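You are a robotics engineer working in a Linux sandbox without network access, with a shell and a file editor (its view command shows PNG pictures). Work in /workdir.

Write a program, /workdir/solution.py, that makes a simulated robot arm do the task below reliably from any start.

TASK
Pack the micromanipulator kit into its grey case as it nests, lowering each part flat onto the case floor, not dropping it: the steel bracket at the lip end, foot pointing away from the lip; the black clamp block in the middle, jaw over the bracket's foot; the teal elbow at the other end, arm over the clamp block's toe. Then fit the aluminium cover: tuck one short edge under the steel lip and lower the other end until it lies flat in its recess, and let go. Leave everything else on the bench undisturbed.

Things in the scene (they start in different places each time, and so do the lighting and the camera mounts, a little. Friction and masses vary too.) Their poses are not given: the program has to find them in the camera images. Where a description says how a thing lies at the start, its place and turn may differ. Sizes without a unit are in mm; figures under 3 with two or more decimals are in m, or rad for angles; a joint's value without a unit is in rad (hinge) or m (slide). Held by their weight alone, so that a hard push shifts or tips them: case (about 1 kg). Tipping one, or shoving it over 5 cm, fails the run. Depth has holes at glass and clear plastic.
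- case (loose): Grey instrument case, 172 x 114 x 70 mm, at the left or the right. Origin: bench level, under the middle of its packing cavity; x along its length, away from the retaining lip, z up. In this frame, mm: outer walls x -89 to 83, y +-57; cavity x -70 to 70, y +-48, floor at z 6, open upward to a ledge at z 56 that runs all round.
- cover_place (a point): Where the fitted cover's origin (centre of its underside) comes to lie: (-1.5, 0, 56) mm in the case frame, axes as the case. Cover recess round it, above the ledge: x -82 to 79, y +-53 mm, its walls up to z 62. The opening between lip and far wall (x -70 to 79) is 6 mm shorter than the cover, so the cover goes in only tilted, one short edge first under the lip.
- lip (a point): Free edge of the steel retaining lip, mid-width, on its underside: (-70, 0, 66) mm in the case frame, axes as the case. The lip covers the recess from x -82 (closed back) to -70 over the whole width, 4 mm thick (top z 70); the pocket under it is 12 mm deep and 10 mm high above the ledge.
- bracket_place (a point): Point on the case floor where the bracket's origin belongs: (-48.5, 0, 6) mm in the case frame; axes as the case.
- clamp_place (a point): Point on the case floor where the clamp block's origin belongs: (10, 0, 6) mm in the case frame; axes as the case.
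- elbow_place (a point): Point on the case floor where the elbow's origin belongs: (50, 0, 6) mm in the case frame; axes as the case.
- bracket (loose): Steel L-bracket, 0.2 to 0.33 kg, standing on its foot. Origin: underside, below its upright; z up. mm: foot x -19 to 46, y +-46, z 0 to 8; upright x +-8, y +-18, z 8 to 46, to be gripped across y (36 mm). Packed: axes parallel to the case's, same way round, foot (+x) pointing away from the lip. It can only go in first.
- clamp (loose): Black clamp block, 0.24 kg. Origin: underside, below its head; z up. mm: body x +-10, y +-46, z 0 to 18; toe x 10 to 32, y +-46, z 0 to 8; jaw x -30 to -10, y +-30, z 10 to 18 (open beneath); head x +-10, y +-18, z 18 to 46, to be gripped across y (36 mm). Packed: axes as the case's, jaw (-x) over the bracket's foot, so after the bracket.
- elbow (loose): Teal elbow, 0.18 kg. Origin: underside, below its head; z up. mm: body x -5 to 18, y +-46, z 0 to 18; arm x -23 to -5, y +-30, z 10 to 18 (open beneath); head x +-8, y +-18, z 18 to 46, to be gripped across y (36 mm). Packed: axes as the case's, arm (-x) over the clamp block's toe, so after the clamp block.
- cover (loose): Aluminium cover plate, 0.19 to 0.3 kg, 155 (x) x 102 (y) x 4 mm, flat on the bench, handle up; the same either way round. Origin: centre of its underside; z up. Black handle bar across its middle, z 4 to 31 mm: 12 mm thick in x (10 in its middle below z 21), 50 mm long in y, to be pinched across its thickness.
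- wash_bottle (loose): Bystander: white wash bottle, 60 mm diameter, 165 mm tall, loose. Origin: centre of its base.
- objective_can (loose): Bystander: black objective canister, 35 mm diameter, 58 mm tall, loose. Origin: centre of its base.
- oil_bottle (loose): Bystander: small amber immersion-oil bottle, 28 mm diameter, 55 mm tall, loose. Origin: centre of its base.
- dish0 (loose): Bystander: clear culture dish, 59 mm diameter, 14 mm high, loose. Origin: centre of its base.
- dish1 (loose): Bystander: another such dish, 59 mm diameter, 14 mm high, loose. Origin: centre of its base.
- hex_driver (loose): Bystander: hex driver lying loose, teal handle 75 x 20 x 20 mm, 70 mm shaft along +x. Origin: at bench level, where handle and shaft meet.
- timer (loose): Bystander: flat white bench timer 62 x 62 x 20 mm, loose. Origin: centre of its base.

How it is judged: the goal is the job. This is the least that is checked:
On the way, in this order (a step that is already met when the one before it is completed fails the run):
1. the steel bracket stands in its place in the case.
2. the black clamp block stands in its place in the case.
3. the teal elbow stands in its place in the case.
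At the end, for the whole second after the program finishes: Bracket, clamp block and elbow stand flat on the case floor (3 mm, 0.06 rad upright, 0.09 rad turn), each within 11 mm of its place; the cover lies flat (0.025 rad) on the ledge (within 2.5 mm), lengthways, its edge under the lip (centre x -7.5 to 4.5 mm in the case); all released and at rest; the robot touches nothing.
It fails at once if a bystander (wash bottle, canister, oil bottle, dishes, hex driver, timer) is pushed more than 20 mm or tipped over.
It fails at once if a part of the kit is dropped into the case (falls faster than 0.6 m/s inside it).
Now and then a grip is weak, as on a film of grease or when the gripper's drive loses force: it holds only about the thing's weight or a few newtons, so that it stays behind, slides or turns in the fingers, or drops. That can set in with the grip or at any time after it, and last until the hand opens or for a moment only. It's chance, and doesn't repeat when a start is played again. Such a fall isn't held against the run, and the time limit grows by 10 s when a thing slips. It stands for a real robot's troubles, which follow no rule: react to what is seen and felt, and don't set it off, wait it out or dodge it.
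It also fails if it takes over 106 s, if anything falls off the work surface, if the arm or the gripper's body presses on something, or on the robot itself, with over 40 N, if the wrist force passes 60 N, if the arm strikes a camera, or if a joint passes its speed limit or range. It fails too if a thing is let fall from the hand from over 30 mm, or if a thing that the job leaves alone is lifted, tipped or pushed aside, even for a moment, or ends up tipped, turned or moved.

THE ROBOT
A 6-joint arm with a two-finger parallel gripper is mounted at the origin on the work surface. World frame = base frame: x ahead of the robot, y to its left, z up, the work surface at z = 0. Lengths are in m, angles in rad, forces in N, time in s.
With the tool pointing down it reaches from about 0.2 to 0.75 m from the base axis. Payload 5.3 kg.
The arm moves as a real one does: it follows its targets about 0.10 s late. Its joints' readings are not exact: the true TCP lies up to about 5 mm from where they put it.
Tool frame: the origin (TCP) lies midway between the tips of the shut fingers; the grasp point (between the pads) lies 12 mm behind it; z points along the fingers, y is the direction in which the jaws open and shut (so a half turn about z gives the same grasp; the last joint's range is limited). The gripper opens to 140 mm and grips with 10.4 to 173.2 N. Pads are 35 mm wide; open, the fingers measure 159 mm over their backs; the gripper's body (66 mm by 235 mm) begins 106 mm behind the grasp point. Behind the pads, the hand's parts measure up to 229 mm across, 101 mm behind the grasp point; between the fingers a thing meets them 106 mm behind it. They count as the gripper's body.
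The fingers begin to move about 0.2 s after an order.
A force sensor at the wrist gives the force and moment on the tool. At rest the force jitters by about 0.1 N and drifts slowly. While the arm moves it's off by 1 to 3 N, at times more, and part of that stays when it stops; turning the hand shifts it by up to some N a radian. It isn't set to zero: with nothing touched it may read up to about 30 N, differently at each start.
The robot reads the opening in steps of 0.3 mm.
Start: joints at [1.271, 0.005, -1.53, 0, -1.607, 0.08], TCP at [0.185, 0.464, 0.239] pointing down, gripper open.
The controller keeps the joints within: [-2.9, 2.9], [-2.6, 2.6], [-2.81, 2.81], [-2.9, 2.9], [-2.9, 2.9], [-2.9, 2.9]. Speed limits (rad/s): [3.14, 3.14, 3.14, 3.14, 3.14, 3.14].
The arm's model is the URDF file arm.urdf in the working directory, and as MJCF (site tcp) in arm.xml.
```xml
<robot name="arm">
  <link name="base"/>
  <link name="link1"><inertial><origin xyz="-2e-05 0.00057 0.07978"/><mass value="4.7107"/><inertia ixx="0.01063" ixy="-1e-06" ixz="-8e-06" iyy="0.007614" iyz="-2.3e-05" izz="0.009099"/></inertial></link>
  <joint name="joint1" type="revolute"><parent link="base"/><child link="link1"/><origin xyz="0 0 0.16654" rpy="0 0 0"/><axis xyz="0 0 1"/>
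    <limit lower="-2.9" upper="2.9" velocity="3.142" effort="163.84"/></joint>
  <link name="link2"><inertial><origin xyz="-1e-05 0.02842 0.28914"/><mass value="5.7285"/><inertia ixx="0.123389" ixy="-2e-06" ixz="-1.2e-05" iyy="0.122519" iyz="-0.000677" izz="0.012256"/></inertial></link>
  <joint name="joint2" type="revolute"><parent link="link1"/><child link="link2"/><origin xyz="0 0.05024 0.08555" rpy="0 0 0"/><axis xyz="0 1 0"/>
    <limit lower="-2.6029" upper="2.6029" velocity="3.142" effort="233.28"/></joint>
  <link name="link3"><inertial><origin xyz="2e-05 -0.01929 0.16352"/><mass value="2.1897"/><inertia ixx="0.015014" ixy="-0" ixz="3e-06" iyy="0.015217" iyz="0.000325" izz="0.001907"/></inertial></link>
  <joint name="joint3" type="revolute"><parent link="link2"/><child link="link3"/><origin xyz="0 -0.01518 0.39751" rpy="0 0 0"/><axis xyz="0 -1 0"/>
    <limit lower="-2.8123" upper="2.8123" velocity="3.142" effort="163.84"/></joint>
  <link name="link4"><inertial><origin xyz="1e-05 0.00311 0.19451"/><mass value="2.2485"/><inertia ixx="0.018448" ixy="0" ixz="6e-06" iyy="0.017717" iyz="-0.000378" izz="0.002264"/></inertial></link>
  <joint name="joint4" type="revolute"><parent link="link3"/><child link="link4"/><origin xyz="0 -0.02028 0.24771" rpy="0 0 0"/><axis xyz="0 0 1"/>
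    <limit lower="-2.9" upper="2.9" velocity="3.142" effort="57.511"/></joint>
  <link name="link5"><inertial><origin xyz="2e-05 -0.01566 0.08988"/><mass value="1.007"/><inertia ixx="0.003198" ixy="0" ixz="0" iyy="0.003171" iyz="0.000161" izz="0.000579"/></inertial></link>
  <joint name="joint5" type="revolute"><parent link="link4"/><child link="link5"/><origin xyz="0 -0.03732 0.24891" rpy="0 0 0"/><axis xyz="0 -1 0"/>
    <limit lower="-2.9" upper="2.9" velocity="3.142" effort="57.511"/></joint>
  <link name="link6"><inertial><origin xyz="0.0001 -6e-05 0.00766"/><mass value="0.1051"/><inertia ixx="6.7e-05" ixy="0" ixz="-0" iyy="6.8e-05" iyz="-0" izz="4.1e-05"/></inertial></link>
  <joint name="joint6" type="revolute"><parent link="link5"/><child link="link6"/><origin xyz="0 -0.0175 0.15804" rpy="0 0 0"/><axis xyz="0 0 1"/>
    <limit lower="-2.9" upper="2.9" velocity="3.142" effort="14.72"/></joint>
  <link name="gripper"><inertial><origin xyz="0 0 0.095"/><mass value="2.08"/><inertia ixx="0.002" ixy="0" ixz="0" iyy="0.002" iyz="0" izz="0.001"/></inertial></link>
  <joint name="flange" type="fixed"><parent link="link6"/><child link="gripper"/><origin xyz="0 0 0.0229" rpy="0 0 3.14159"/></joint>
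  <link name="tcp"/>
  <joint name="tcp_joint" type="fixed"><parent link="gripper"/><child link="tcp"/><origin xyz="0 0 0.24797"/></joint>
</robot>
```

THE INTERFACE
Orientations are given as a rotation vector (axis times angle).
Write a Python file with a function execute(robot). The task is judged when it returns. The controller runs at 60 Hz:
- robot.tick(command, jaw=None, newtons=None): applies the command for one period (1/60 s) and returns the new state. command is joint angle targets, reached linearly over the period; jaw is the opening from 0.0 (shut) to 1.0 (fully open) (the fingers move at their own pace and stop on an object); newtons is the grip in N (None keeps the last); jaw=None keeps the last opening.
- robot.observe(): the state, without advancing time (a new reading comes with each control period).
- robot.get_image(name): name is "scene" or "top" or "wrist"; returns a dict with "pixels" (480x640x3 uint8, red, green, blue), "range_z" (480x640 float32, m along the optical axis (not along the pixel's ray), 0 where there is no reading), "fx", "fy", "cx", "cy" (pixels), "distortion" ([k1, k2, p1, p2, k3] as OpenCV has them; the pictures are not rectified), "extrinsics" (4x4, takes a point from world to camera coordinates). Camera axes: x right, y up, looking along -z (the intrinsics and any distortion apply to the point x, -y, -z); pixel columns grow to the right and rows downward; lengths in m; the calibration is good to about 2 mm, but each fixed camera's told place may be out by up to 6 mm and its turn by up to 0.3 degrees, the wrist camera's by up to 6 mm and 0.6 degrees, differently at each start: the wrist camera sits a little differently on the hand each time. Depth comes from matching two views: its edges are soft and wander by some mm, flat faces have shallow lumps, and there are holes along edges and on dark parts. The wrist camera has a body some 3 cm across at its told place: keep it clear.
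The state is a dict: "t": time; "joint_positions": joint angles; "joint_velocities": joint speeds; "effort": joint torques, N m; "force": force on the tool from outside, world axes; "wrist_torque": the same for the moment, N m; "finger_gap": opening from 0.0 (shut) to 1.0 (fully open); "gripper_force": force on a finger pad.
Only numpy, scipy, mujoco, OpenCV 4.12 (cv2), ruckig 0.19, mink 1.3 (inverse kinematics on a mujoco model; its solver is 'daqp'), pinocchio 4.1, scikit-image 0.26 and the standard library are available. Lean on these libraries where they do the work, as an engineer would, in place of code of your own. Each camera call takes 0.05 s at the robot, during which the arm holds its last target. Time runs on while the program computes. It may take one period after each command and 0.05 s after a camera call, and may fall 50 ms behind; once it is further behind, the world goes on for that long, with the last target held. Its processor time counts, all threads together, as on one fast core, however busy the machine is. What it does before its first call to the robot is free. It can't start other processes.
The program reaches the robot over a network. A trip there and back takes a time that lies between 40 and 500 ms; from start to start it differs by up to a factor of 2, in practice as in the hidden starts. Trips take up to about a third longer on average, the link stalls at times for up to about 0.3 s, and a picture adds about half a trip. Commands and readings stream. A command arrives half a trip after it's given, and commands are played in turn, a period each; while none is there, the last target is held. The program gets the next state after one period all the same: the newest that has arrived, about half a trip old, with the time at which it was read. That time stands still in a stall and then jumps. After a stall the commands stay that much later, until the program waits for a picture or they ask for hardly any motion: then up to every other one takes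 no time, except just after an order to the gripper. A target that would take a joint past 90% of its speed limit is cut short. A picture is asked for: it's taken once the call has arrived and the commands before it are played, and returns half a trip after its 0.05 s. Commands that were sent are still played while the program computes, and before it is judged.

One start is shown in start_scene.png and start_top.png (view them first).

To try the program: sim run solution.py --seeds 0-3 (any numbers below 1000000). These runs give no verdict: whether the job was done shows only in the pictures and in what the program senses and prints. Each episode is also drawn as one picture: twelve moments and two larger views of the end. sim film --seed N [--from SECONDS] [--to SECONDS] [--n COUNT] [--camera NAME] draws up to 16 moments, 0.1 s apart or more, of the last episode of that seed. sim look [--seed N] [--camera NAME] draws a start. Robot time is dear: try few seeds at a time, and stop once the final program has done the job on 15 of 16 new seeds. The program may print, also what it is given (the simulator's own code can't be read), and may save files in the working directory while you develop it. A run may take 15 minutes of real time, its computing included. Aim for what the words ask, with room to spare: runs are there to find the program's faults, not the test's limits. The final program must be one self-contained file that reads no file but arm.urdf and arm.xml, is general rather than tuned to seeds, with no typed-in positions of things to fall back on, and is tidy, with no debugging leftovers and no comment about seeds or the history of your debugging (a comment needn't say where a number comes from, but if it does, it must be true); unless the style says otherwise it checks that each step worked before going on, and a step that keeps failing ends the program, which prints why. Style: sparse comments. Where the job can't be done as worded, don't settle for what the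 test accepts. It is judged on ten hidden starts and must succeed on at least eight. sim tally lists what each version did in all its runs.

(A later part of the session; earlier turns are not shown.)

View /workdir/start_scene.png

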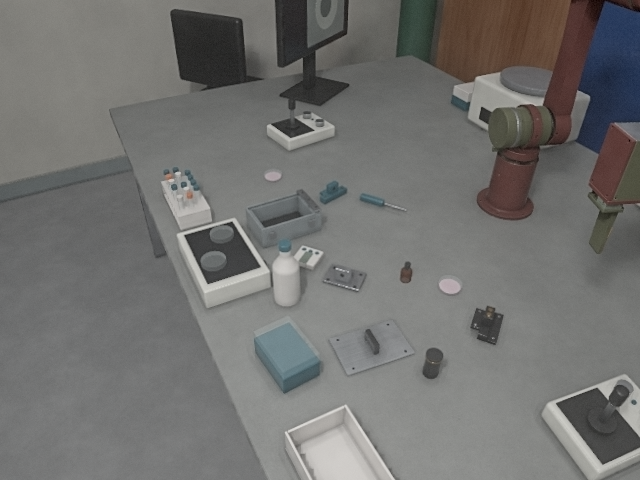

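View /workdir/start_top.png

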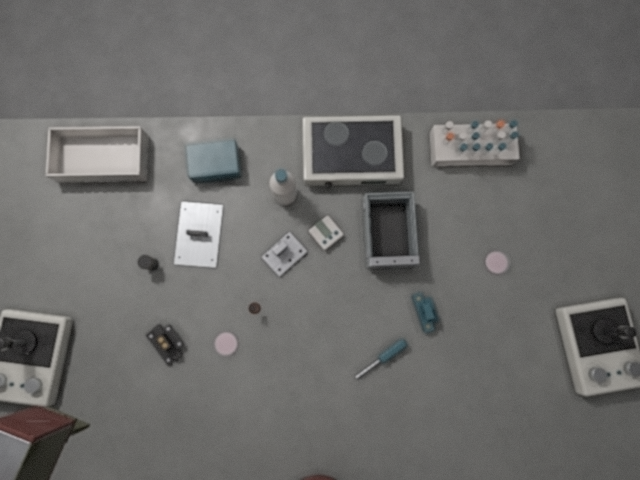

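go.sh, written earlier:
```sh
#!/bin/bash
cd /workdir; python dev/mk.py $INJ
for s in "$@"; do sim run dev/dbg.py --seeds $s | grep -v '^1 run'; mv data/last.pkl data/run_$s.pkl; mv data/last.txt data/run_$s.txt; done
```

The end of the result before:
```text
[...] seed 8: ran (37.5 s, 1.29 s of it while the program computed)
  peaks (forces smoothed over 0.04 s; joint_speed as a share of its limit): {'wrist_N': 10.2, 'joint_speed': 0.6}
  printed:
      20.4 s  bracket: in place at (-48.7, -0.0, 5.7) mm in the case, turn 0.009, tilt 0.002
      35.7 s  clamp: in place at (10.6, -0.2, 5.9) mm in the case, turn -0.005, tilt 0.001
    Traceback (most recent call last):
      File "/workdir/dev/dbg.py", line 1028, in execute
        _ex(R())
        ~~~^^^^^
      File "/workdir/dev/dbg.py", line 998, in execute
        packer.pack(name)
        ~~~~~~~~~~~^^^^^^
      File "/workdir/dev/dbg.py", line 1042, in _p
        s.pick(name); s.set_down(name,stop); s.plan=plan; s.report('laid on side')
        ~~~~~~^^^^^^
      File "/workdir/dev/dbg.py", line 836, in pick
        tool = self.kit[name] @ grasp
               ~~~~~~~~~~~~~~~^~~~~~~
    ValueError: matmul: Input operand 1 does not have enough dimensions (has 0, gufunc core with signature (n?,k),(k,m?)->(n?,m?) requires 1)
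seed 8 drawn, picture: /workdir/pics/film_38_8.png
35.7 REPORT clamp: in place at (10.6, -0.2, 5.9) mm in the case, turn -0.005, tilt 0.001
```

```bash
cd /workdir; cat > dev/inj.py <<'E'

_pack=Packer.pack
def _p(s,name):
    if name in('bracket','clamp','cover'): 
        s.packed[name]=pose(10*MM-(58.5*MM if name=='bracket' else 0),0,.006); return
    plan=s.plan; pk=s.packed; s.packed={}
    for spot,yaw in itertools.product(s.free_spots(name,np.array([.5,0]))[:40:8],np.arange(0,6,.8)):
        stop=pose(*spot,.018,yaw,pitch=np.pi/2)
        if s.plan_grasp(name,stop) is not None: break
    s.plan=lambda n:(s.plan_grasp(n,stop),stop)
    s.pick(name); s.set_down(name,stop); s.plan=plan; s.report('laid on side'); s.packed=pk
    _pack(s,name)
Packer.pack=_p
E
INJ=dev/inj.py dev/go.sh 8;  grep -v 'see case' data/run_8.txt
```

```text
seed 8: ran (6.37 s, 1.91 s of it while the program computed)
  peaks (forces smoothed over 0.04 s; joint_speed as a share of its limit): {'wrist_N': 9.02, 'joint_speed': 0.34}
  printed:
    Traceback (most recent call last):
      File "/workdir/dev/dbg.py", line 1028, in execute
        _ex(R())
        ~~~^^^^^
      File "/workdir/dev/dbg.py", line 998, in execute
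        packer.pack(name)
        ~~~~~~~~~~~^^^^^^
      File "/workdir/dev/dbg.py", line 1044, in _p
        s.pick(name); s.set_down(name,stop); s.plan=plan; s.report('laid on side'); s.packed=pk
        ~~~~~~^^^^^^
      File "/workdir/dev/dbg.py", line 836, in pick
        tool = self.kit[name] @ grasp
               ~~~~~~~~~~~~~~~^~~~~~~
    ValueError: matmul: Input operand 1 does not have enough dimensions (has 0, gufunc core with signature (n?,k),(k,m?)->(n?,m?) requires 1)
seed 8 drawn, picture: /workdir/pics/film_39_8.png
```

```bash
cd /workdir; cat > dev/off.py <<'E'
import sys,time; sys.path[:0]=['.','dev']
from solution import *
import pickle
def packer(f):
    o=pickle.load(open(f,'rb'))
    class R:
        def observe(s): return o['s']
        def get_image(s,n): return o[n]
    return Packer(R())
if __name__=='__main__':
    P=packer('data/top_8.pkl'); a=P.arm; print(P.kit['elbow'].round(2))
    for pitch in (.8,-.8):
      for fl in (0,np.pi):
        T=P.kit['elbow']@pose(z=.037,pitch=pitch)@pose(yaw=fl)@DOWN
        q=a.rest.copy(); q[[0,5]]=a.bearing(T[:3,3]),a.coordinates(T)[3]
        print(pitch,fl,[round(max(difference(a.forward(a.inverse(T,q,n)),T)),4) for n in (4,8,12,20)],a.inverse(T,q,20).round(2),apply(T,np.array([0,0,-.429])).round(2),P.room('elbow',T,(.056,)))
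E
python dev/off.py
```

```text
[[-0.97  0.23  0.    0.57]
 [-0.23 -0.97  0.    0.02]
 [ 0.    0.    1.    0.  ]
 [ 0.    0.    0.    1.  ]]
0.8 0 [0.0366, 0.0, 0.0, 0.0] [-0.09 -0.35 -2.46  0.75 -0.34  2.19] [ 0.27 -0.05  0.34] 1.0
0.8 3.141592653589793 [0.0366, 0.0, 0.0, 0.0] [-0.09 -0.35 -2.46  0.75 -0.34 -0.95] [ 0.27 -0.05  0.34] 1.0
-0.8 0 [np.float64(0.0002), 0.0, 0.0, 0.0] [ 0.15  1.23 -0.44 -0.07 -2.26  3.04] [0.87 0.09 0.34] 0.2926575786312627
-0.8 3.141592653589793 [np.float64(0.0002), 0.0, 0.0, 0.0] [ 0.15  1.23 -0.44 -0.07 -2.26 -0.1 ] [0.87 0.09 0.34] -1.221805625427238
```

```bash
cd /workdir; PYTHONPATH=dev python - <<'E'
from ed import Ed
with Ed() as rep:
    rep("""        return q if reached and np.linalg.norm(wrist[:2]) > 0.17 else None""","""        singular = np.linalg.norm(wrist[:2]) < 0.17 or q[4] > -0.35
        return q if reached and not singular else None""")
E
INJ=dev/inj.py dev/go.sh 10;  grep -v 'see case' data/run_10.txt
```

```text
seed 10: ran (41.7 s, 1.27 s of it while the program computed)
  peaks (forces smoothed over 0.04 s; joint_speed as a share of its limit): {'wrist_N': 6.54, 'joint_speed': 0.69}
  printed:
      16.9 s  laid on side
      18.4 s  elbow: it is not where it was seen
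      37.3 s  elbow: in place at (49.7, 1.1, 5.8) mm in the case, turn -0.042, tilt 0.014
seed 10 drawn, picture: /workdir/pics/film_40_10.png
5.5 see elbow [506.2, 450.5, -0.1, -54.1, 0.3, -0.2] [0.95 0.02] from [508.2, 451.3, 0.0, -52.6, 0.0, 0.0]
8.3 see elbow [505.4, 449.2, 11.6, -53.9, -0.3, 0.0] [0.86 0.05] from [505.4, 449.5, 11.4, -54.1, 0.3, -0.3]
8.3 hold True [27.2, 0.2, -24.9, -179.7, 47.4, 0.6]
12.8 see elbow [489.6, 0.4, 35.8, 94.3, 89.1, 2.1] [0.88 0.03] from [489.3, 0.3, 36.4, 135.1, 89.9, 43.5]
12.8 hold True [26.7, 0.5, -25.3, -179.8, 46.6, -0.0]
13.9 feel False z 21.6 dF [-0.   0.  -0.5]
14.6 feel False z 17.9 dF [-0.3  0.3 -0. ]
15.1 feel True z 17.7 dF [-1.2 -0.1  6.4]
16.9 REPORT laid on side
16.9 plan elbow [-4.0, 0.0, 24.0, 180.0, 0.0, -0.0] False cpu 0.05
18.4 see elbow None None from [490.2, 0.1, 0.0, 92.2, 0.0, 0.0]
18.4 REPORT elbow: it is not where it was seen
18.9 see elbow None None from [490.2, 0.1, 0.0, 92.2, 0.0, 0.0]
20.7 see cover None None from [625.5, -247.2, 0.0, 5.3, 0.0, 0.0]
20.7 search [490.2, -0.9, 17.8, 90.4, 89.6, -1.6] cpu 0.47
20.7 plan elbow [0.0, 0.0, 37.0, 0.0, -48.0, -0.0] False cpu 0.02
22.8 see elbow [489.9, -0.2, 17.9, 55.8, 89.7, -36.3] [0.94 0.04] from [490.2, -0.9, 17.8, 90.4, 89.6, -1.6]
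22.8 plan elbow [0.0, 0.0, 37.0, 0.0, -48.0, -0.0] False cpu 0.02
25.6 see elbow [489.8, -1.0, 31.0, 95.9, 89.4, 3.3] [0.55 0.04] from [490.1, -0.9, 31.4, 40.1, 89.8, -52.1]
25.6 hold True [-27.3, 0.3, -25.1, 0.3, 47.5, -0.1]
29.3 see elbow [602.3, 276.5, 87.2, -15.3, 0.6, 0.7] [0.53 0.07] from [602.9, 276.4, 87.4, -16.3, -0.2, 0.3]
29.3 hold True [-27.8, 0.2, -24.8, 1.8, 48.2, 1.4]
30.4 see elbow [599.5, 278.3, 82.2, -16.1, -0.5, -0.3] [0.55 0.06] from [599.1, 278.4, 82.1, -16.4, 0.0, -0.0]
30.4 hold True [-27.5, 0.2, -25.0, 2.2, 47.7, 1.4]
32.0 feel False z 91.7 dF [ 0.5 -0.  -0.1]
33.4 feel False z 50.7 dF [-0.6  0.5  0.1]
33.9 feel False z 48.2 dF [ 0.3 -0.3 -0.3]
34.3 feel False z 46.7 dF [-0.1  0.1  0.4]
34.9 feel False z 43.0 dF [-0.3  0.2  0.4]
35.5 feel True z 42.9 dF [-1.6  0.1  8.1]
37.3 see elbow [601.4, 278.7, 6.1, -17.5, -0.8, 0.1] [0.75 0.  ] from [600.3, 278.2, 6.6, -16.3, 0.0, 0.0]
37.3 REPORT elbow: in place at (49.7, 1.1, 5.8) mm in the case, turn -0.042, tilt 0.014
```

```bash
cd /workdir; PYTHONPATH=dev python - <<'E'
from ed import Ed
with Ed() as rep:
    rep("""        rough = self.kit["case"]
""","""        rough = self.kit["case"]
        self.arm.open(HOLD[PARTS[0]][0] + APPROACH_GAP, wait=False)
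""")
    rep("""        self.arm.open(STROKE, wait=False)
        for height, turn in ((0.17, 0), (0.17, 1.2), (0.28, -1.2)):""","""        for height, turn in ((0.19, 0), (0.19, 1.2), (0.28, -1.2)):""")
    rep("""@ pose(-0.04) @ DOWN)
""","""@ pose(-0.04) @ DOWN)
            self.arm.open(STROKE)
""")
    rep("arm.open(width + APPROACH_GAP, wait=False)\n        grasp","arm.open(width + APPROACH_GAP, wait=arm.gap > STROKE / 2)\n        grasp")
    rep("(p[:, 2] < 0.14)","(p[:, 2] < 0.15)")
E
cat > dev/t7.py <<'E'
from off import *
from scipy import ndimage
np.set_printoptions(precision=3,suppress=True)
for s in (0,4,5,7):
    o=pickle.load(open(f'data/top_{s}.pkl','rb')); S=Survey(o['top']); c=S.clutter(S.locate()); t=c[(c[:,2]>.085)&(c[:,0]<.6)]; print(s,len(t),t.min(0) if len(t) else '',t.max(0) if len(t) else '')
E
PYTHONPATH=dev python dev/t7.py
PYTHONPATH=dev python - <<'E'
from ed import Ed
with Ed() as rep:
    rep("p = self.view.points()\n","p = self.view.points(steepest=30 * MM)\n")
E
PYTHONPATH=dev python dev/t7.py
cat > dev/inj.py <<'E'

def _lg(s,a,r,t):
    p=s.view.points(2,steepest=4*MM); p=p[(p[:,2]>.1)&(p[:,2]<.172)&(np.linalg.norm(p[:,:2]-s.tool[:2,3],axis=1)>.075)]
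    tool=s.goal(a[0])@inv(s.held); b=hand_boxes(.048)
    print(a[0],'room',round(s.room(a[0],tool,(.036,.048)),2),'map mm',round(box_distance(b,apply(inv(tool),s.clutter)).min()*1000,1),'wrist-cloud mm',len(p) and round(box_distance(b,apply(inv(tool),p)).min()*1000,1))
_wrap(Packer,'line_up',_lg)
E
INJ=dev/inj.py dev/go.sh 7
cat > dev/cmp.py <<'E'
from util import *
import sys
r=[]
for s in sys.argv[1:]:
    L=pickle.load(open(f'data/run_{s}.pkl','rb')); t=[cv2.resize(l[2]['pixels'],(640,480)) for l in L['looks'] if l[0]=='top']
    a,b=[cv2.GaussianBlur(x.mean(2),(3,3),0) for x in (t[0],t[-1])]; r.append(np.dstack([b,b,a]).astype(np.uint8)[110:420,60:580])
cv2.imwrite('m.png',cv2.resize(np.vstack([np.hstack(r[i:i+2]) for i in range(0,len(r),2)]),None,fx=1.5,fy=1.5))
E
python dev/cmp.py 7 11 13 15 17 18
```

View /workdir/m.png

```text
seed 7: ran (77.03 s, 2.61 s of it while the program computed)
  peaks (forces smoothed over 0.04 s; joint_speed as a share of its limit): {'wrist_N': 8.38, 'joint_speed': 0.68}
  printed:
    bracket room 0.94 map mm 33.5 wrist-cloud mm -13.7
      16.5 s  bracket: in place at (-48.2, 0.0, 5.6) mm in the case, turn 0.013, tilt 0.002
    clamp room 1.0 map mm 21.6 wrist-cloud mm -10.4
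      31.6 s  clamp: in place at (11.2, 0.3, 5.6) mm in the case, turn -0.003, tilt 0.001
      37.9 s  elbow: it slipped out of the fingers
    elbow room 0.48 map mm 6.5 wrist-cloud mm -11.2
      55.1 s  elbow: in place at (50.6, 0.9, 6.0) mm in the case, turn 0.003, tilt 0.005
    cover room 1.0 map mm 65.3 wrist-cloud mm 30.6
      72.8 s  cover: in place at (-1.0, -0.3, 56.1) mm in the case, turn -0.001, tilt 0.001
seed 7 drawn, picture: /workdir/pics/film_41_7.png
Traceback (most recent call last):
  File "/workdir/dev/t7.py", line 1, in <module>
    from off import *
  File "/workdir/dev/off.py", line 2, in <module>
    from solution import *
  File "/workdir/solution.py", line 4, in <module>
    import cv2
ModuleNotFoundError: No module named 'cv2'
Traceback (most recent call last):
  File "/workdir/dev/t7.py", line 1, in <module>
    from off import *
  File "/workdir/dev/off.py", line 2, in <module>
    from solution import *
  File "/workdir/solution.py", line 4, in <module>
    import cv2
ModuleNotFoundError: No module named 'cv2'
```

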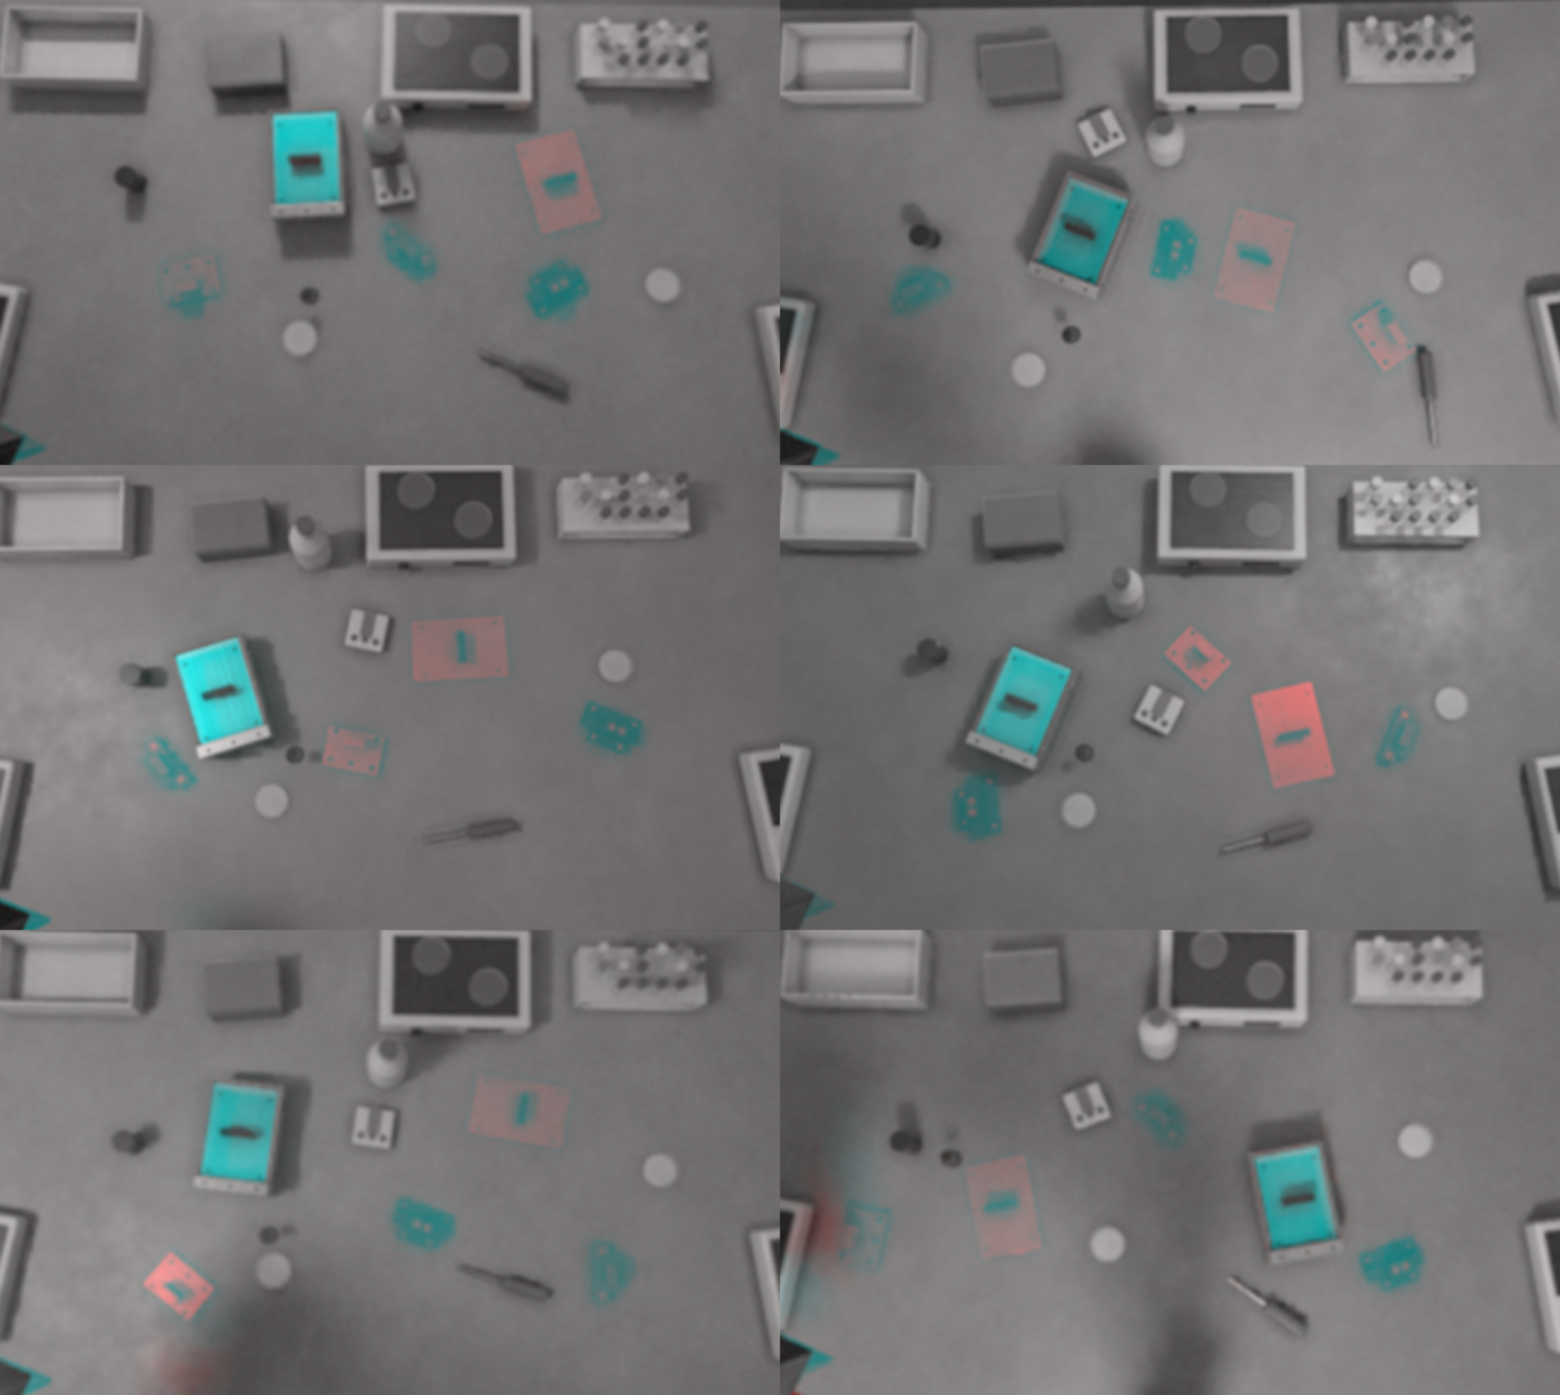

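```bash
cd /workdir; python dev/t7.py; PYTHONPATH=dev python - <<'E'
from ed import Ed
with Ed() as rep:
    rep("np.where(np.hypot(*np.gradient(depth)) > steepest, np.nan, depth)","np.where(np.hypot(*np.gradient(depth)) < steepest, depth, np.nan)")
E
python dev/t7.py; cat > dev/t8.py <<'E'
from off import *
import re
from util import fk
L=pickle.load(open('data/run_7.pkl','rb'))
class R:
    def observe(s): return L['ticks'][0][1]
    def get_image(s,n): return L['looks'][0 if n=='wrist' else 1][2]
P=Packer(R())
for l in L['txt']:
    if 'hold True' in l:
        t=float(l.split()[0]); im=min(L['looks'],key=lambda k:abs(k[1]-t))[2]; v=View(im); tool=v.camera@inv(P.told_mount); v.camera=tool@P.mount; b=v.level(tool[:3,3]); tool=raised(tool,-b)
        if tool[2,3]<.09: continue
        p=v.points(2,4*MM); p=p[(p[:,2]>.1)&(p[:,2]<.172)&(np.linalg.norm(p[:,:2]-tool[:2,3],axis=1)>.075)]
        d=box_distance(hand_boxes(.048),apply(inv(raised(tool,-.076)),p)); k=d.argsort()[:300:100]
        print(t,tool[:3,3].round(3),len(p),(d[k]*1000).round(1),p[k].round(3).tolist())
E
python dev/t8.py; grep -A12 'plan elbow' data/run_7.txt | grep -v 'see case'| head -24
```

```text
0 4 [0.2   0.515 0.089] [0.27  0.6   0.133]
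4 7 [0.18  0.47  0.087] [0.265 0.575 0.172]
5 6 [0.22  0.475 0.091] [0.28  0.585 0.192]
7 6 [0.17  0.48  0.099] [0.27  0.61  0.152]
0 0  
4 0  
5 0  
7 0  
9.8 [0.611 0.127 0.108] 1748 [50.8 53.3 55.2] [[0.689, 0.016, 0.114], [0.697, 0.022, 0.121], [0.696, 0.026, 0.117]]
25.1 [0.668 0.133 0.113] 2158 [30.6 37.7 40.7] [[0.701, 0.019, 0.142], [0.71, 0.024, 0.144], [0.71, 0.025, 0.139]]
48.5 [0.704 0.136 0.12 ] 2149 [12.1 21.7 27.9] [[0.703, 0.024, 0.156], [0.713, 0.026, 0.153], [0.71, 0.024, 0.141]]
65.6 [0.669 0.132 0.099] 2952 [47.2 47.7 47.9] [[0.7, 0.018, 0.166], [0.701, 0.019, 0.165], [0.705, 0.016, 0.165]]
31.6 plan elbow [-2.0, 0.0, 35.1, 0.0, -24.0, -0.0] False cpu 0.54
33.4 see elbow [526.5, -28.3, -0.0, -38.2, -0.3, 0.1] [0.85 0.  ] from [528.2, -29.5, 0.0, -38.4, 0.0, 0.0]
33.4 plan elbow [-2.0, 0.0, 35.1, 0.0, -24.0, -0.0] False cpu 0.50
37.9 REPORT elbow: it slipped out of the fingers
38.2 see elbow None None from [525.2, -29.9, 10.2, -38.1, -0.3, -0.2]
40.4 see cover None None from [645.4, -272.3, 0.0, 16.0, 0.0, 0.0]
40.4 search [550.2, -29.2, -0.1, -66.2, -0.1, -0.0] cpu 0.53
41.4 plan elbow [-2.0, 0.0, 35.1, 0.0, -24.0, -0.0] False cpu 0.52
43.2 see elbow [550.4, -28.7, -0.0, -66.0, -0.6, 0.1] [0.85 0.  ] from [550.2, -29.2, -0.1, -66.2, -0.1, -0.0]
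43.2 plan elbow [-2.0, 0.0, 35.1, 0.0, -24.0, -0.0] False cpu 0.49
46.0 see elbow [550.1, -29.6, 13.4, -66.2, -0.2, -0.0] [0.64 0.  ] from [550.2, -29.2, 13.1, -65.9, -0.7, 0.0]
46.0 hold True [-12.1, -0.2, -32.8, -0.3, 24.4, -0.2]
48.5 see elbow [707.3, 136.5, 85.5, 5.1, -0.4, 0.1] [0.64 0.  ] from [707.1, 136.5, 85.5, 4.9, -0.1, 0.0]
48.5 hold True [-12.0, -0.2, -32.9, -0.2, 24.1, -0.1]
49.9 feel False z 88.9 dF [ 0.3 -0.  -0.3]
51.3 feel False z 50.1 dF [-0.1  0.  -0.5]
51.7 feel False z 47.6 dF [-0.1  0.3 -0.5]
52.3 feel False z 43.9 dF [-0.5 -0.  -0. ]
53.3 feel True z 41.1 dF [ 0.  -0.7  4.7]
55.1 see elbow [707.2, 136.5, 6.1, 5.0, -0.3, -0.1] [0.74 0.  ] from [706.5, 135.9, 6.0, 4.8, 0.0, 0.0]
```

```bash
cd /workdir; sed -n '228,2000p' solution.py; awk 'length>120' solution.py | wc -l; wc -l solution.py
```

```text
            step[free] = np.linalg.solve(J.T @ (J * weight[:, None]) + damping, J.T @ (weight * r[ok]))
            move = pose(*centre + step[3:])
            move[:3, :3] = Rotation.from_rotvec(step[:3]).as_matrix()
            T = move @ pose(*-centre) @ T
        return T

    def agreement(self, shape, T):
        """Shares of the shape's samples that the picture confirms, and that it sees through."""
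        faces, _ = self.visible(shape, T)
        _, _, r, along = self.face_errors(faces, inv(self.camera) @ T)
        confirmed = (abs(r) < 1.8 * MM).sum()
        refuted = ((abs(r) > 2.5 * MM) & (along > 0)).sum()
        return confirmed / max(len(faces), 1), refuted / max(confirmed + refuted, 1)

    def evidence(self, shape, T):
        """How much better the shape explains the picture round it than bare bench does."""
        corners = self.pixels(apply(inv(self.camera) @ T, shape.corners))
        (u0, v0), (u1, v1) = np.maximum(corners.min(0) - 3, 0).astype(int), (corners.max(0) + 4).astype(int)
        depth, rays = self.depth[v0:v1, u0:u1].ravel(), self.rays[v0:v1, u0:u1].reshape(-1, 3)
        to_shape = inv(T) @ self.camera
        bench = -self.camera[2, 3] / (rays @ self.camera[2, :3])
        drawn = np.minimum(shape.cast(to_shape[:3, 3], rays @ to_shape[:3, :3].T), bench)
        return np.nansum(np.minimum(abs(depth - bench), 8 * MM) - np.minimum(abs(depth - drawn), 8 * MM))


class Survey:
    """The bench as the top camera sees it: finds the kit, and keeps the rest as obstacles."""

    CELL = 5 * MM
    LOW, SIZE = np.array([0.12, -0.62]), (136, 248)

    def __init__(self, image):
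        self.view = View(image)
        self.view.level(np.array([0.5, 0, 0]))
        p = self.view.points(steepest=30 * MM)
        cells = np.round((p[:, :2] - self.LOW) / self.CELL).astype(int)
        keep = (cells >= 0).all(1) & (cells < self.SIZE).all(1) & (p[:, 2] > -0.02) & (p[:, 2] < 0.2)
        z, cells = p[keep, 2], np.ravel_multi_index(cells[keep].T, self.SIZE)
        count = np.bincount(cells, minlength=np.prod(self.SIZE))
        heights = np.bincount(cells, z, len(count)) / np.maximum(count, 1)
        self.heights = np.clip(heights, 0, 0.08).reshape(self.SIZE).astype(np.float32)
        self.unseen = ndimage.binary_opening((count == 0).reshape(self.SIZE)).ravel()
        tops = np.zeros(len(count))
        np.maximum.at(tops, cells, z)
        self.cells = np.c_[self.LOW + np.indices(self.SIZE).reshape(2, -1).T * self.CELL, tops]

    def guesses(self, name, count):
        """The upright poses whose height templates match best."""
        shape = SHAPES[name]
        n = int(shape.radius / self.CELL) + 2
        grid = np.c_[np.mgrid[-n:n + 1, -n:n + 1].reshape(2, -1).T * self.CELL, np.zeros((2 * n + 1) ** 2)]
        padded = np.pad(self.heights, n)
        yaws = np.radians(np.arange(0, 180 if name == "cover" else 360, 10))
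        errors = []
        for yaw in yaws:
            p = apply(pose(yaw=-yaw), grid)[:, None, :2]
            outside = np.maximum(shape.boxes[:, :2, 0] - p, p - shape.boxes[:, :2, 1]).max(2)
            cover = np.clip(0.5 - outside / self.CELL, 0, 1)
            template = (cover * shape.boxes[:, 2, 1]).max(1).reshape(2 * n + 1, -1).astype(np.float32)
            mask = (outside.min(1) < 8 * MM).reshape(template.shape).astype(np.float32)
            errors.append(cv2.matchTemplate(padded, template, cv2.TM_SQDIFF, mask=mask) / mask.sum())
        best, turn = np.min(errors, 0), np.argmin(errors, 0)
        peaks = np.argwhere(best == ndimage.minimum_filter(best, 9))
        peaks = peaks[np.argsort(best[tuple(peaks.T)])[:count]]
        return [pose(*self.LOW + ij * self.CELL, 0, yaws[turn[tuple(ij)]]) for ij in peaks]

    def candidates(self, name, count):
        """The four best (evidence, pose) among the guesses and their half turns."""
        shape, found = SHAPES[name], []
        for guess, turn in itertools.product(self.guesses(name, count), (0,) if name == "cover" else (0, np.pi)):
            T = self.view.fit(shape, guess @ pose(yaw=turn), (2, 3, 4), (12, 9, 7, 6, 6))
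            found.append((self.view.evidence(shape, T), T))
        return sorted(found, key=lambda f: -f[0])[:4]

    def within(self, name, T, margin):
        p, shape = apply(inv(T), self.cells), SHAPES[name]
        return ((p > shape.low - margin) & (p < shape.high + margin))[:, :2].all(1)

    def locate(self):
        """The poses of case, parts and cover that together explain the picture best."""
        case = self.candidates("case", 2)[0]
        self.heights.flat[self.within("case", case[1], 8 * MM)] = 0
        options = [[case]] + [self.candidates(name, 4) for name in list(SHAPES)[1:]]
        for choice in sorted(itertools.product(*options), key=lambda c: -sum(f[0] for f in c)):
            pairs = itertools.combinations([T[:2, 3] for _, T in choice], 2)
            if all(np.linalg.norm(a - b) > 35 * MM for a, b in pairs):
                return {name: T for name, (_, T) in zip(SHAPES, choice)}
        raise Failure("the kit is not to be seen from above")

    def clutter(self, kit):
        """The top of every cell that is neither kit nor seen to be bare bench."""
        keep = (self.heights.ravel() > 7 * MM) | self.unseen
        for name, T in kit.items():
            keep &= ~self.within(name, T, 8 * MM) | (self.cells[:, 2] > SHAPES[name].high[2] + 10 * MM)
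        return self.cells[keep]


def loose_poses(shape, points):
    """Rough poses, any way up, of a shape that a cluster of points may show."""
    rng = np.random.default_rng(0)
    a, b, c = points[rng.integers(len(points), size=(3, 150))]
    normals = np.cross(b - a, c - a)
    normals /= np.linalg.norm(normals, axis=1, keepdims=True) + 1e-12
    support = (abs(points @ normals.T - np.einsum("ij,ij->i", a, normals)) < 1.5 * MM).sum(0)
    normal = normals[np.argmax(support * (abs(normals[:, 2]) > 0.4))]
    plane = Rotation.align_vectors([normal * np.sign(normal[2])], [[0, 0, 1]])[0].as_matrix()
    angle = cv2.minAreaRect((points @ plane)[:, :2].astype(np.float32))[2]
    frame = pose()
    frame[:3, :3] = plane
    frame = frame @ pose(yaw=np.radians(angle))
    low, high = np.percentile(apply(inv(frame), points), [1, 99], axis=0)
    for pitch, quarter in itertools.product((0, -np.pi / 2, np.pi / 2), range(4)):
        turn = pose(yaw=quarter * np.pi / 2, pitch=pitch)
        corners = apply(turn, shape.corners)
        shift = (low + high - corners.min(0) - corners.max(0)) / 2
        shift[2] = high[2] - corners[:, 2].max()
        yield frame @ pose(*shift) @ turn


# ---------------------------------------------------------------- arm

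DOWN = pose(roll=np.pi)
STROKE = 140 * MM
GRIP_FORCE, OPEN_FORCE = 15.0, 40.0  # A light grip gives way before the wrist is overloaded.
JOINT_MARGIN, JOINT_SPEED = 0.08, 2.1
WRIST_LENGTH = 0.429
# The joints' dry friction (N m) and their servos' integral gains (N m / rad s), from step tests.
FRICTION = np.array([7.6, 17.0, 10.7, 3.5, 4.1, 0.75])
INTEGRAL_GAIN = np.array([9300, 13400, 9600, 3300, 3300, 1800])
PRELOAD_LIMIT, PRELOAD_TIME = 0.004, 0.27


def hand_boxes(gap):
    """The room that fingers, slides, body and camera take up, in the tool's frame."""
    g = gap / 2 / MM
    return MM * np.array([
        (-17.5, 17.5, g, g + 10, -45, 0), (-17.5, 17.5, -g - 10, -g, -45, 0),
        (-17.5, 17.5, g, g + 14, -113, -45), (-17.5, 17.5, -g - 14, -g, -113, -45),
        (-29, 29, -g - 45, g + 45, -125, -109), (-33, 33, -118, 118, -250, -118),
        (33, 120, -40, 5, -235, -188)]).reshape(-1, 3, 2)


def open_fingers():
    pads = [(70, 73, -63, 0)]
    backs = [(73, 78 + 1.2 * k, -20 * k - 20, -20 * k) for k in range(5)]
    return Shape(*[(-17.5, 17.5, *sorted((side * a, side * b)), low, high)
                   for side in (1, -1) for a, b, low, high in pads + backs])


class Arm:
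    """Straight-line motion of the tool. Poses are world poses with the bench at z = 0."""

    def __init__(self, robot):
        self.robot = robot
        model = mujoco.MjModel.from_xml_path("arm.xml")
        self.limits = model.jnt_range[:, 1] - JOINT_MARGIN
        self.configuration = mink.Configuration(model)
        self.task = mink.FrameTask("tcp", "site", position_cost=1.0, orientation_cost=0.5, lm_damping=1e-6)
        self.state = robot.observe()
        self.q = np.array(self.state["joint_positions"])
        self.rest = self.q.copy()
        self.bench = 0.0
        self.target = self.coordinates(self.forward(self.q))
        self.preload = np.zeros(6)
        self.jaw = 1.0
        self.holding = None
        self.lost_at = None

    def forward(self, q):
        self.configuration.update(np.array(q))
        return self.configuration.get_transform_frame_to_world("tcp", "site").as_matrix()

    def inverse(self, T, q, steps=2):
        self.configuration.update(q)
        self.task.set_target(mink.SE3.from_matrix(T))
        for _ in range(steps):
            step = mink.solve_ik(self.configuration, [self.task], 1.0, "daqp", damping=1e-9, limits=[])
            self.configuration.integrate_inplace(step / max(1, 2 * abs(step).max()), 1.0)
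        return self.configuration.q.copy()

    @staticmethod
    def bearing(place):
        """The first joint's angle with the tool pointing down at a place."""
        return np.arctan2(place[1], place[0]) + 0.04 / np.hypot(place[0], place[1])

    def coordinates(self, T):
        """A tool pose as place, turn of the last joint and tilt."""
        yaw = yaw_of(T @ DOWN)
        tilt = Rotation.from_matrix((pose(yaw=-yaw) @ T @ DOWN)[:3, :3]).as_rotvec()
        return np.r_[T[:3, 3], (self.bearing(T[:3, 3]) - yaw + np.pi) % (2 * np.pi) - np.pi, tilt[:2]]

    def matrix(self, c):
        T = pose(*c[:3], self.bearing(c) - c[3])
        T[:3, :3] = T[:3, :3] @ Rotation.from_rotvec([c[4], c[5], 0]).as_matrix()
        return T @ DOWN

    def joints_for(self, T):
        """Joint angles for a tool pose, or None if it is out of reach."""
        q = self.rest.copy()
        q[[0, 5]] = self.bearing(T[:3, 3]), self.coordinates(T)[3]
        q = self.inverse(T, q, 8)
        reached = (abs(q) < self.limits).all() and max(difference(self.forward(q), T)) < MM
        wrist = apply(T, np.array([0, 0, -WRIST_LENGTH]))
        singular = np.linalg.norm(wrist[:2]) < 0.17 or q[4] > -0.35
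        return q if reached and not singular else None

    @property
    def commanded(self):
        return raised(self.matrix(self.target), -self.bench)

    @property
    def reported(self):
        return raised(self.forward(self.state["joint_positions"]), -self.bench)

    @property
    def gap(self):
        return self.state["finger_gap"] * STROKE

    def tick(self):
        offset = np.clip(self.preload / PRELOAD_TIME, -PRELOAD_LIMIT, PRELOAD_LIMIT)
        self.preload -= offset * DT
        self.state = self.robot.tick(self.q + offset, jaw=self.jaw, newtons=OPEN_FORCE if self.jaw else GRIP_FORCE)
        if self.holding and self.lost_at is None and self.gap < self.holding - 2 * MM:
            self.lost_at = self.reported

    def wait(self, seconds, until=lambda: False):
        for _ in range(round(seconds / DT)):
            self.tick()
            if until():
                return True
        return False

    def arrived(self):
        return difference(self.reported, self.commanded)[0] < 0.5 * MM

    def force(self):
        """The mean force over a short pause."""
        readings = []
        self.wait(0.1, lambda: readings.append(self.state["force"]))
        return np.mean(readings, 0)

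    def unstick(self, T):
        """Wind up the servos towards T; a joint that reverses would otherwise stick for some mm."""
        q = np.array(self.state["joint_positions"])
        way = self.inverse(raised(T, self.bench), q, 3) - q
        model, data = self.configuration.model, self.configuration.data
        data.qpos[:] = q
        mujoco.mj_forward(model, data)
        lacking = 0.85 * FRICTION - np.sign(way) * (self.state["effort"] - data.qfrc_bias)
        self.preload = np.sign(way) * (abs(way) > 3e-4) * np.clip(lacking, 0, 2 * FRICTION) / INTEGRAL_GAIN
        while abs(self.preload).max() > PRELOAD_LIMIT * PRELOAD_TIME:
            self.tick()

    def move(self, *legs, blend=0.0, stop=lambda: False):
        """Run (pose, speed) legs, each begun blend before the last one ends. True if stopped short."""
        origin = start = self.target
        timed, begin = [], 0.0
        for T, speed in legs:
            end = self.coordinates(raised(T, self.bench))
            change = end - start
            length = np.linalg.norm(change[:3])
            swing = self.bearing(end) - self.bearing(start)
            turn = max(abs(swing), abs(change[3]), abs(swing - change[3]), 2 * np.linalg.norm(change[4:]))
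            cruise = max(length / speed, turn / min(1.9, 12 * speed), 0.02)
            ramp = 0.3 if speed > 0.1 else 0.15
            problem, profile = ruckig.InputParameter(1), ruckig.Trajectory(1)
            problem.current_position, problem.target_position = [0.0], [1.0]
            problem.max_velocity = [1 / cruise]
            problem.max_acceleration = [1 / cruise / ramp]
            problem.max_jerk = [1 / cruise / ramp / 0.1]
            ruckig.Ruckig(1).calculate(problem, profile)
            timed.append((begin, profile, change))
            begin += next(t for t in np.linspace(0, profile.duration, 40)
                          if (1 - profile.at_time(t)[0][0]) * (length + 0.1 * turn) <= blend + 1e-9)
            start = end
        t, step, finish = 0.0, DT, max(b + p.duration for b, p, _ in timed)
        while t < finish:
            t += step
            self.target = origin + sum(c * p.at_time(np.clip(t - b, 0, p.duration))[0][0] for b, p, c in timed)
            q = self.inverse(self.matrix(self.target), self.q)
            if (abs(q) > self.limits + JOINT_MARGIN - 0.005).any():
                raise Failure("a joint would leave its range")
            step = DT / max(1, abs(q - self.q).max() / step / JOINT_SPEED)
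            self.q = q
            self.tick()
            if stop():
                return True
        return False

    def fine_move(self, T, speed, stop=lambda: False):
        self.unstick(T)
        return self.move((T, speed), stop=stop)

    def feel(self, T, speed, zero, limit):
        """Move until the force changes by limit or the hand is empty; True if either happened."""
        def stop():
            return self.lost_at is not None or np.linalg.norm(self.state["force"] - zero) > limit

        if self.fine_move(T, speed, stop) or (self.wait(1.5, lambda: stop() or self.arrived()) and stop()):
            self.move((self.reported, 0.06))
            return True
        return False

    def open(self, gap, wait=True):
        self.holding = self.lost_at = None
        self.jaw = gap / STROKE
        if wait and not self.wait(2.5, lambda: abs(self.gap - gap) < 3 * MM):
            raise Failure("the fingers don't open")
< truncated lines 309-477 >
...er"])[0, 0] < 0:
            self.kit["cover"] = self.kit["cover"] @ pose(yaw=np.pi)

    def room(self, name, tool, gaps):
        """The hand's clearance, as a share of what is wanted from clutter and from the kit."""
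        boxes = np.vstack([hand_boxes(gap) for gap in gaps])
        to_tool, tips = inv(tool), apply(tool, np.array([c for b in boxes[:2] for c in itertools.product(*b)]))
        near = self.clutter[(np.linalg.norm(self.clutter[:, :2] - tool[:2, 3], axis=1) < 0.22)
                            & (self.clutter[:, 2] > tips[:, 2].min() - 12 * MM)]
        shares = [1.0, tips[:, 2].min() / (6 * MM)]
        if len(near):
            shares.append(box_distance(boxes, apply(to_tool, near)).min() / (12 * MM))
        for other, T in self.kit.items():
            if other != name and np.linalg.norm(T[:2, 3] - tool[:2, 3]) < 0.2:
                edges = apply(to_tool @ T, SHAPES[other].edges[:, :3])
                edges = edges[np.linalg.norm(edges[:, :2], axis=1) < 0.03 + np.where(edges[:, 2] < -0.1, 0.1, 0.04)]
                distances = np.r_[box_distance(boxes, edges), box_distance(SHAPES[other].boxes, apply(inv(T), tips))]
                shares.append(distances.min() / (6 * MM))
        return min(shares)

    def plan_grasp(self, name, goal):
        """The tool's pose on the thing that suits both picking it up and setting it down, or None."""
        width, turn, lowest = HOLD[name]
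        ends, options = (self.kit[name], goal), []
        for flip, pitch in itertools.product((0, np.pi), np.radians(np.arange(-48, 49, 8))):
            facing = pose(yaw=turn), pose(pitch=pitch) @ pose(yaw=flip) @ DOWN
            tools = [T @ facing[0] @ facing[1] for T in ends]
            lean = max(tilt_of(tool @ DOWN) for tool in tools)
            wrists = [self.arm.q[5]] + [self.arm.coordinates(tool)[3] for tool in tools]
            if lean > 0.95:
                continue
            for x, up in itertools.product((0, -2, 2, -4, 4, -6, 6), (0, 4, 8)):
                cost = 0.5 * lean + 0.1 * abs(pitch) + 0.01 * abs(x) + 0.02 * up + 0.01 * abs(np.diff(wrists)).sum()
                z = lowest + (up + 17.5 * abs(np.sin(pitch))) * MM
                if z < SHAPES[name].high[2] - 8 * MM:
                    options.append((cost, (flip, pitch), facing[0] @ pose(x * MM, 0, z) @ facing[1]))
        best, best_score, reachable = None, -np.inf, {}
        for cost, key, grasp in sorted(options, key=lambda o: o[0]):
            if 1 - cost <= best_score:
                break
            if key not in reachable:
                reachable[key] = all(self.arm.joints_for(T @ grasp) is not None for T in ends)
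            needed = max(best_score + cost, 0.3)
            if reachable[key] and (room := self.room(name, goal @ grasp, (width, width + RELEASE_GAP))) > needed:
                room = min(room, self.room(name, ends[0] @ grasp, (width + APPROACH_GAP,)))
                if room > needed:
                    best, best_score = grasp, room - cost
        return best

    def free_spots(self, name, near):
        """Places on the bare bench with room for the thing, nearest first."""
        taken = [self.clutter] + [apply(T, SHAPES[n].faces[::5, :3]) for n, T in self.kit.items() if n != name]
        spots = np.mgrid[0.25:0.65:0.02, -0.48:0.49:0.02].reshape(2, -1).T
        spots = spots[abs(np.linalg.norm(spots, axis=1) - 0.48) < 0.17]
        spots = spots[KDTree(np.vstack(taken)[:, :2]).query(spots)[0] > SHAPES[name].radius + 15 * MM]
        if not len(spots):
            raise Failure(f"there is no room on the bench to set the {name} down")
        return spots[np.argsort(np.linalg.norm(spots - near, axis=1))]

    def plan(self, name):
        """A grasp, and a spot on the bench if the thing must first be turned there."""
        if name == "cover":
            self.face_cover()
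        grasp = self.plan_grasp(name, self.goal(name))
        if grasp is not None:
            return grasp, None
        spots = self.free_spots(name, self.kit[name][:2, 3])
        for spot, turn in itertools.product(spots[:20:5], (0.8, -0.8)):
            stop = pose(*spot, 0, yaw_of(self.kit[name]) + turn)
            grasp = self.plan_grasp(name, stop)
            if grasp is not None:
                return grasp, stop
        raise Failure(f"the hand cannot get at the {name}")

    # Moving

    def travel(self, tool, name=None):
        """Go to a pose above the things on the bench, with an empty hand or carrying name."""
        arm = self.arm
        boxes = hand_boxes(max(arm.gap, arm.jaw * STROKE))
        low = np.array([c for b in boxes[:2] for c in itertools.product(*b)])
        if name:
            low = np.vstack([low, apply(self.held, SHAPES[name].corners)])
        tall = self.clutter[self.clutter[:, 2] > LIP_TOP]
        for height in CARRY_HEIGHTS:
            ends = [raised(T, max(0, height - apply(T, low)[:, 2].min())) for T in (arm.commanded, tool)]
            line = [inv(arm.matrix(c)) for c in np.linspace(*map(arm.coordinates, ends), 30)[1:-1]]
            points = np.vstack([apply(T, tall) for T in line])
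            points = points[np.linalg.norm(points, axis=1) < 0.2]
            gaps = box_distance(boxes, points)
            if name:
                gaps = np.minimum(gaps, box_distance(SHAPES[name].boxes, apply(inv(self.held), points)))
            if (gaps > 18 * MM).all():
                break
        arm.move((ends[0], 0.16), (ends[1], 0.4 if name else 0.55), (tool, 0.16), blend=8 * MM)

    def check_hold(self, name):
        """Look at the thing in the hand; True if it sits as it did."""
        self.look()
        self.arm.tick()
        if self.arm.lost_at is not None:
            self.lose(name)
        before, T = self.held, self.see(name, self.tool @ self.held)
        for pitch, sag in itertools.product((0, 0.35, -0.35, 0.7, -0.7), (8 * MM, 16 * MM)):
            if T is None:
                T = self.see(name, self.tool @ pose(z=sag - 0.012, pitch=pitch) @ pose(z=0.012) @ before)
        if T is None:
            return False
        self.held = inv(self.tool) @ T
        slide, turn = difference(inv(before), inv(self.held))
        return slide < 3.5 * MM and turn < 0.07

    def lose(self, name):
        self.kit[name] = self.arm.lost_at @ self.held
        self.arm.move((raised(self.arm.commanded, 8 * MM), 0.06))
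        self.let_go(name)
        raise Mishap("it slipped out of the fingers")

    def let_go(self, name):
        self.arm.open(HOLD[name][0] + RELEASE_GAP)
        self.arm.fine_move(raised(self.arm.commanded, max(0.105 - self.arm.commanded[2, 3], 0.03)), 0.14)

    def touch_down(self, tool, zero):
        """Lower the last few mm, to just past tool, until the support is felt."""
        for past in (0.7, 2, 3.5):
            if self.arm.feel(raised(tool, -past * MM), 0.012, zero, TOUCH_FORCE):
                return

    def pick(self, name):
        """Take the thing and lift it clear; return the spot where it must be turned first, if any."""
        arm, width = self.arm, HOLD[name][0]
        arm.open(width + APPROACH_GAP, wait=arm.gap > STROKE / 2)
        grasp, stop = self.plan(name)
        for _ in range(3):
            tool = self.kit[name] @ grasp
            self.travel(raised(tool, max(0.095 - tool[2, 3], 0.045)))
            self.look()
            T = self.see(name, self.kit[name], self.kit[name] @ pose(yaw=np.pi), least=0.25)
            if T is None:
                raise Mishap("it is not where it was seen")
            self.kit[name] = T
            grasp, stop = self.plan(name)
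            if difference(tool, self.kit[name] @ grasp)[1] < 0.5:
                break
        tool, self.held = self.kit[name] @ grasp, inv(grasp)
        arm.move((raised(tool, arm.commanded[2, 3] - tool[2, 3]), 0.1), (tool, 0.1), blend=1 * MM)
        if not arm.grip(width):
            self.let_go(name)
            raise Mishap("the fingers did not close on it")
        if self.tucked(name):
            self.check_hold(name)
            self.see_case()
            return None
        on_bench = apply(self.kit[name], SHAPES[name].corners)[:, 2].min() < 3 * MM
        if on_bench:
            arm.move((raised(tool, 14 * MM), 0.06))
        elif arm.feel(raised(tool, max(LIP_TOP + 10 * MM - self.kit[name][2, 3], 20 * MM)), 0.04,
                      arm.force(), 12.0) and arm.lost_at is None:
            self.let_go(name)
            raise Mishap("it is stuck")
        if not self.check_hold(name):
            self.start_over(name, None if on_bench else self.rest_for(name))
        return stop

    def cover_edge(self):
        return apply(inv(self.kit["case"]) @ self.kit["cover"], np.array([COVER_EDGE, 0, 0]))

    def tucked(self, name):
        """Whether this is the cover, with its edge already under the lip."""
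        x, y, z = self.cover_edge() / MM
        return name == "cover" and -85 < x < -68 and abs(y) < 7 and 51 < z < 64

    def rest_for(self, name):
        """The nearest free place where the thing can be stood, upright if the hand can manage that."""
        T = self.arm.commanded @ self.held
        for spot, turned in itertools.product(self.free_spots(name, T[:2, 3])[:30], (upright(T), T)):
            stop = pose(*spot - turned[:2, 3]) @ raised(turned, -apply(turned, SHAPES[name].corners)[:, 2].min())
            tool = stop @ inv(self.held)
            if self.room(name, tool, (HOLD[name][0] + RELEASE_GAP,)) > 0.7 and self.arm.joints_for(tool) is not None:
                return stop
        raise Failure(f"there is nowhere to set the {name} down")

    def set_down(self, name, stop=None):
        """Put the thing on the bench, at stop or straight below, and let go."""
        arm = self.arm
        if stop is not None:
            self.travel(raised(stop, 20 * MM) @ inv(self.held), name)
            self.check_hold(name)
        T = arm.commanded @ self.held
        height = apply(T, SHAPES[name].corners)[:, 2].min()
        if height > 2 * MM:
            tool, zero = raised(arm.commanded, -height), arm.force()
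            if height < 5 * MM or not arm.feel(raised(tool, 3 * MM), 0.025, zero, JAM_FORCE):
                self.touch_down(tool, zero)
        self.kit[name] = upright(T)
        self.let_go(name)

    def start_over(self, name, stop):
        self.set_down(name, stop)
        raise Mishap("it moved in the fingers")

    def route(self, name):
        """The thing's way from above the case to its place, as (pose, speed) in the case's frame."""
        place = inv(self.kit["case"]) @ self.goal(name)
        if name == "cover":
            outside, inside, low = -64 * MM, COVER_PLACE[0, 3] + COVER_EDGE, LEDGE + 2 * MM
            return [(tilted_cover(outside, HOVER), None), (tilted_cover(outside, low + MM), 0.03),
                    (tilted_cover(inside, low), 0.02), (tilted_cover(inside, low, 0.0), 0.015), (place, None)]
        place = pose(-TOUCH_CREEP) @ place
        # Pause just past the ledge, and where fingertips, then pads, would meet the head of a fallen part.
        head = FLOOR + SHAPES[name].high[2] - inv(self.held)[2, 3]
        stops = ((HOVER, None), (LEDGE - 2 * MM, 0.035), (head - 2 * MM, 0.045), (head - 4.5 * MM, 0.02),
                 (FLOOR + 3 * MM, 0.03), (FLOOR, None))
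        return [(raised(place, z - FLOOR), speed) for z, speed in stops]

    def tool_for(self, T):
        return self.kit["case"] @ T @ inv(self.held)

    def line_up(self, name, start):
        """Bring the thing over its place, correcting until one picture shows it and the case aligned."""
        self.travel(self.tool_for(start), name)
        for _ in range(4):
            if not self.check_hold(name):
                self.start_over(name, self.rest_for(name))
            self.see_case()
            error = inv(self.tool_for(start)) @ self.arm.commanded
            if np.linalg.norm(error[:2, 3]) < 1.2 * MM and difference(error, pose())[1] < 0.012:
                return
            self.arm.fine_move(self.tool_for(start), 0.04)
        raise Failure(f"the {name} does not line up with the case")

    def insert(self, name):
        arm = self.arm
        for _ in range(3):
            (start, _), *legs, (place, _) = self.route(name)
            if self.tucked(name):
                legs[0] = tilted_cover(self.cover_edge()[0], LEDGE + 2 * MM), 0.015
            else:
                self.line_up(name, start)
            zero = arm.force()
            if not any(arm.feel(self.tool_for(T), speed, zero, JAM_FORCE) for T, speed in legs):
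                self.touch_down(self.tool_for(place), zero)
                self.kit[name] = self.goal(name)
                return self.let_go(name)
            if arm.lost_at is not None:
                self.lose(name)
            self.report(f"{name}: met resistance")
            arm.move((raised(arm.commanded, MM), 0.02))
            steady = self.check_hold(name)
            self.see_case()
            self.kit[name] = self.tool @ self.held
            if self.in_place(name):
                return self.let_go(name)
            if not self.tucked(name):
                arm.fine_move(raised(arm.commanded, HOVER - self.kit[name][2, 3] + 5 * MM), 0.05)
                if not steady:
                    self.start_over(name, self.rest_for(name))
        raise Failure(f"the {name} keeps catching on the way in")

    def pack(self, name):
        for _ in range(ATTEMPTS):
            try:
                stop = self.pick(name)
                if stop is not None:
                    self.set_down(name, stop)
                    self.report(f"{name}: turned on the bench for a better grasp")
                    continue
                self.insert(name)
                self.look()
                self.see_case()
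                T = self.see(name, self.kit[name], least=0.2)
                if T is None:
                    raise Mishap("it is not in its place")
                self.kit[name] = T
            except Mishap as mishap:
                self.report(f"{name}: {mishap}")
                self.look()
                T = self.see(name, self.kit[name])
                if T is None:
                    self.search(name)
                else:
                    self.kit[name] = T
            if self.in_place(name):
                self.packed[name] = inv(self.kit["case"]) @ self.kit[name]
                x, y, z = self.packed[name][:3, 3] / MM
                self.report(f"{name}: in place at ({x:.1f}, {y:.1f}, {z:.1f}) mm in the case, "
                            f"turn {yaw_of(self.packed[name]):.3f}, tilt {tilt_of(self.packed[name]):.3f}")
                return
        raise Failure(f"the {name} is not in its place after {ATTEMPTS} attempts")


def execute(robot):
    try:
        packer = Packer(robot)
        packer.register()
        for name in (*PARTS, "cover"):
            packer.pack(name)
    except Failure as failure:
        print(f"Stopped: {failure}")
0
1002 solution.py
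```

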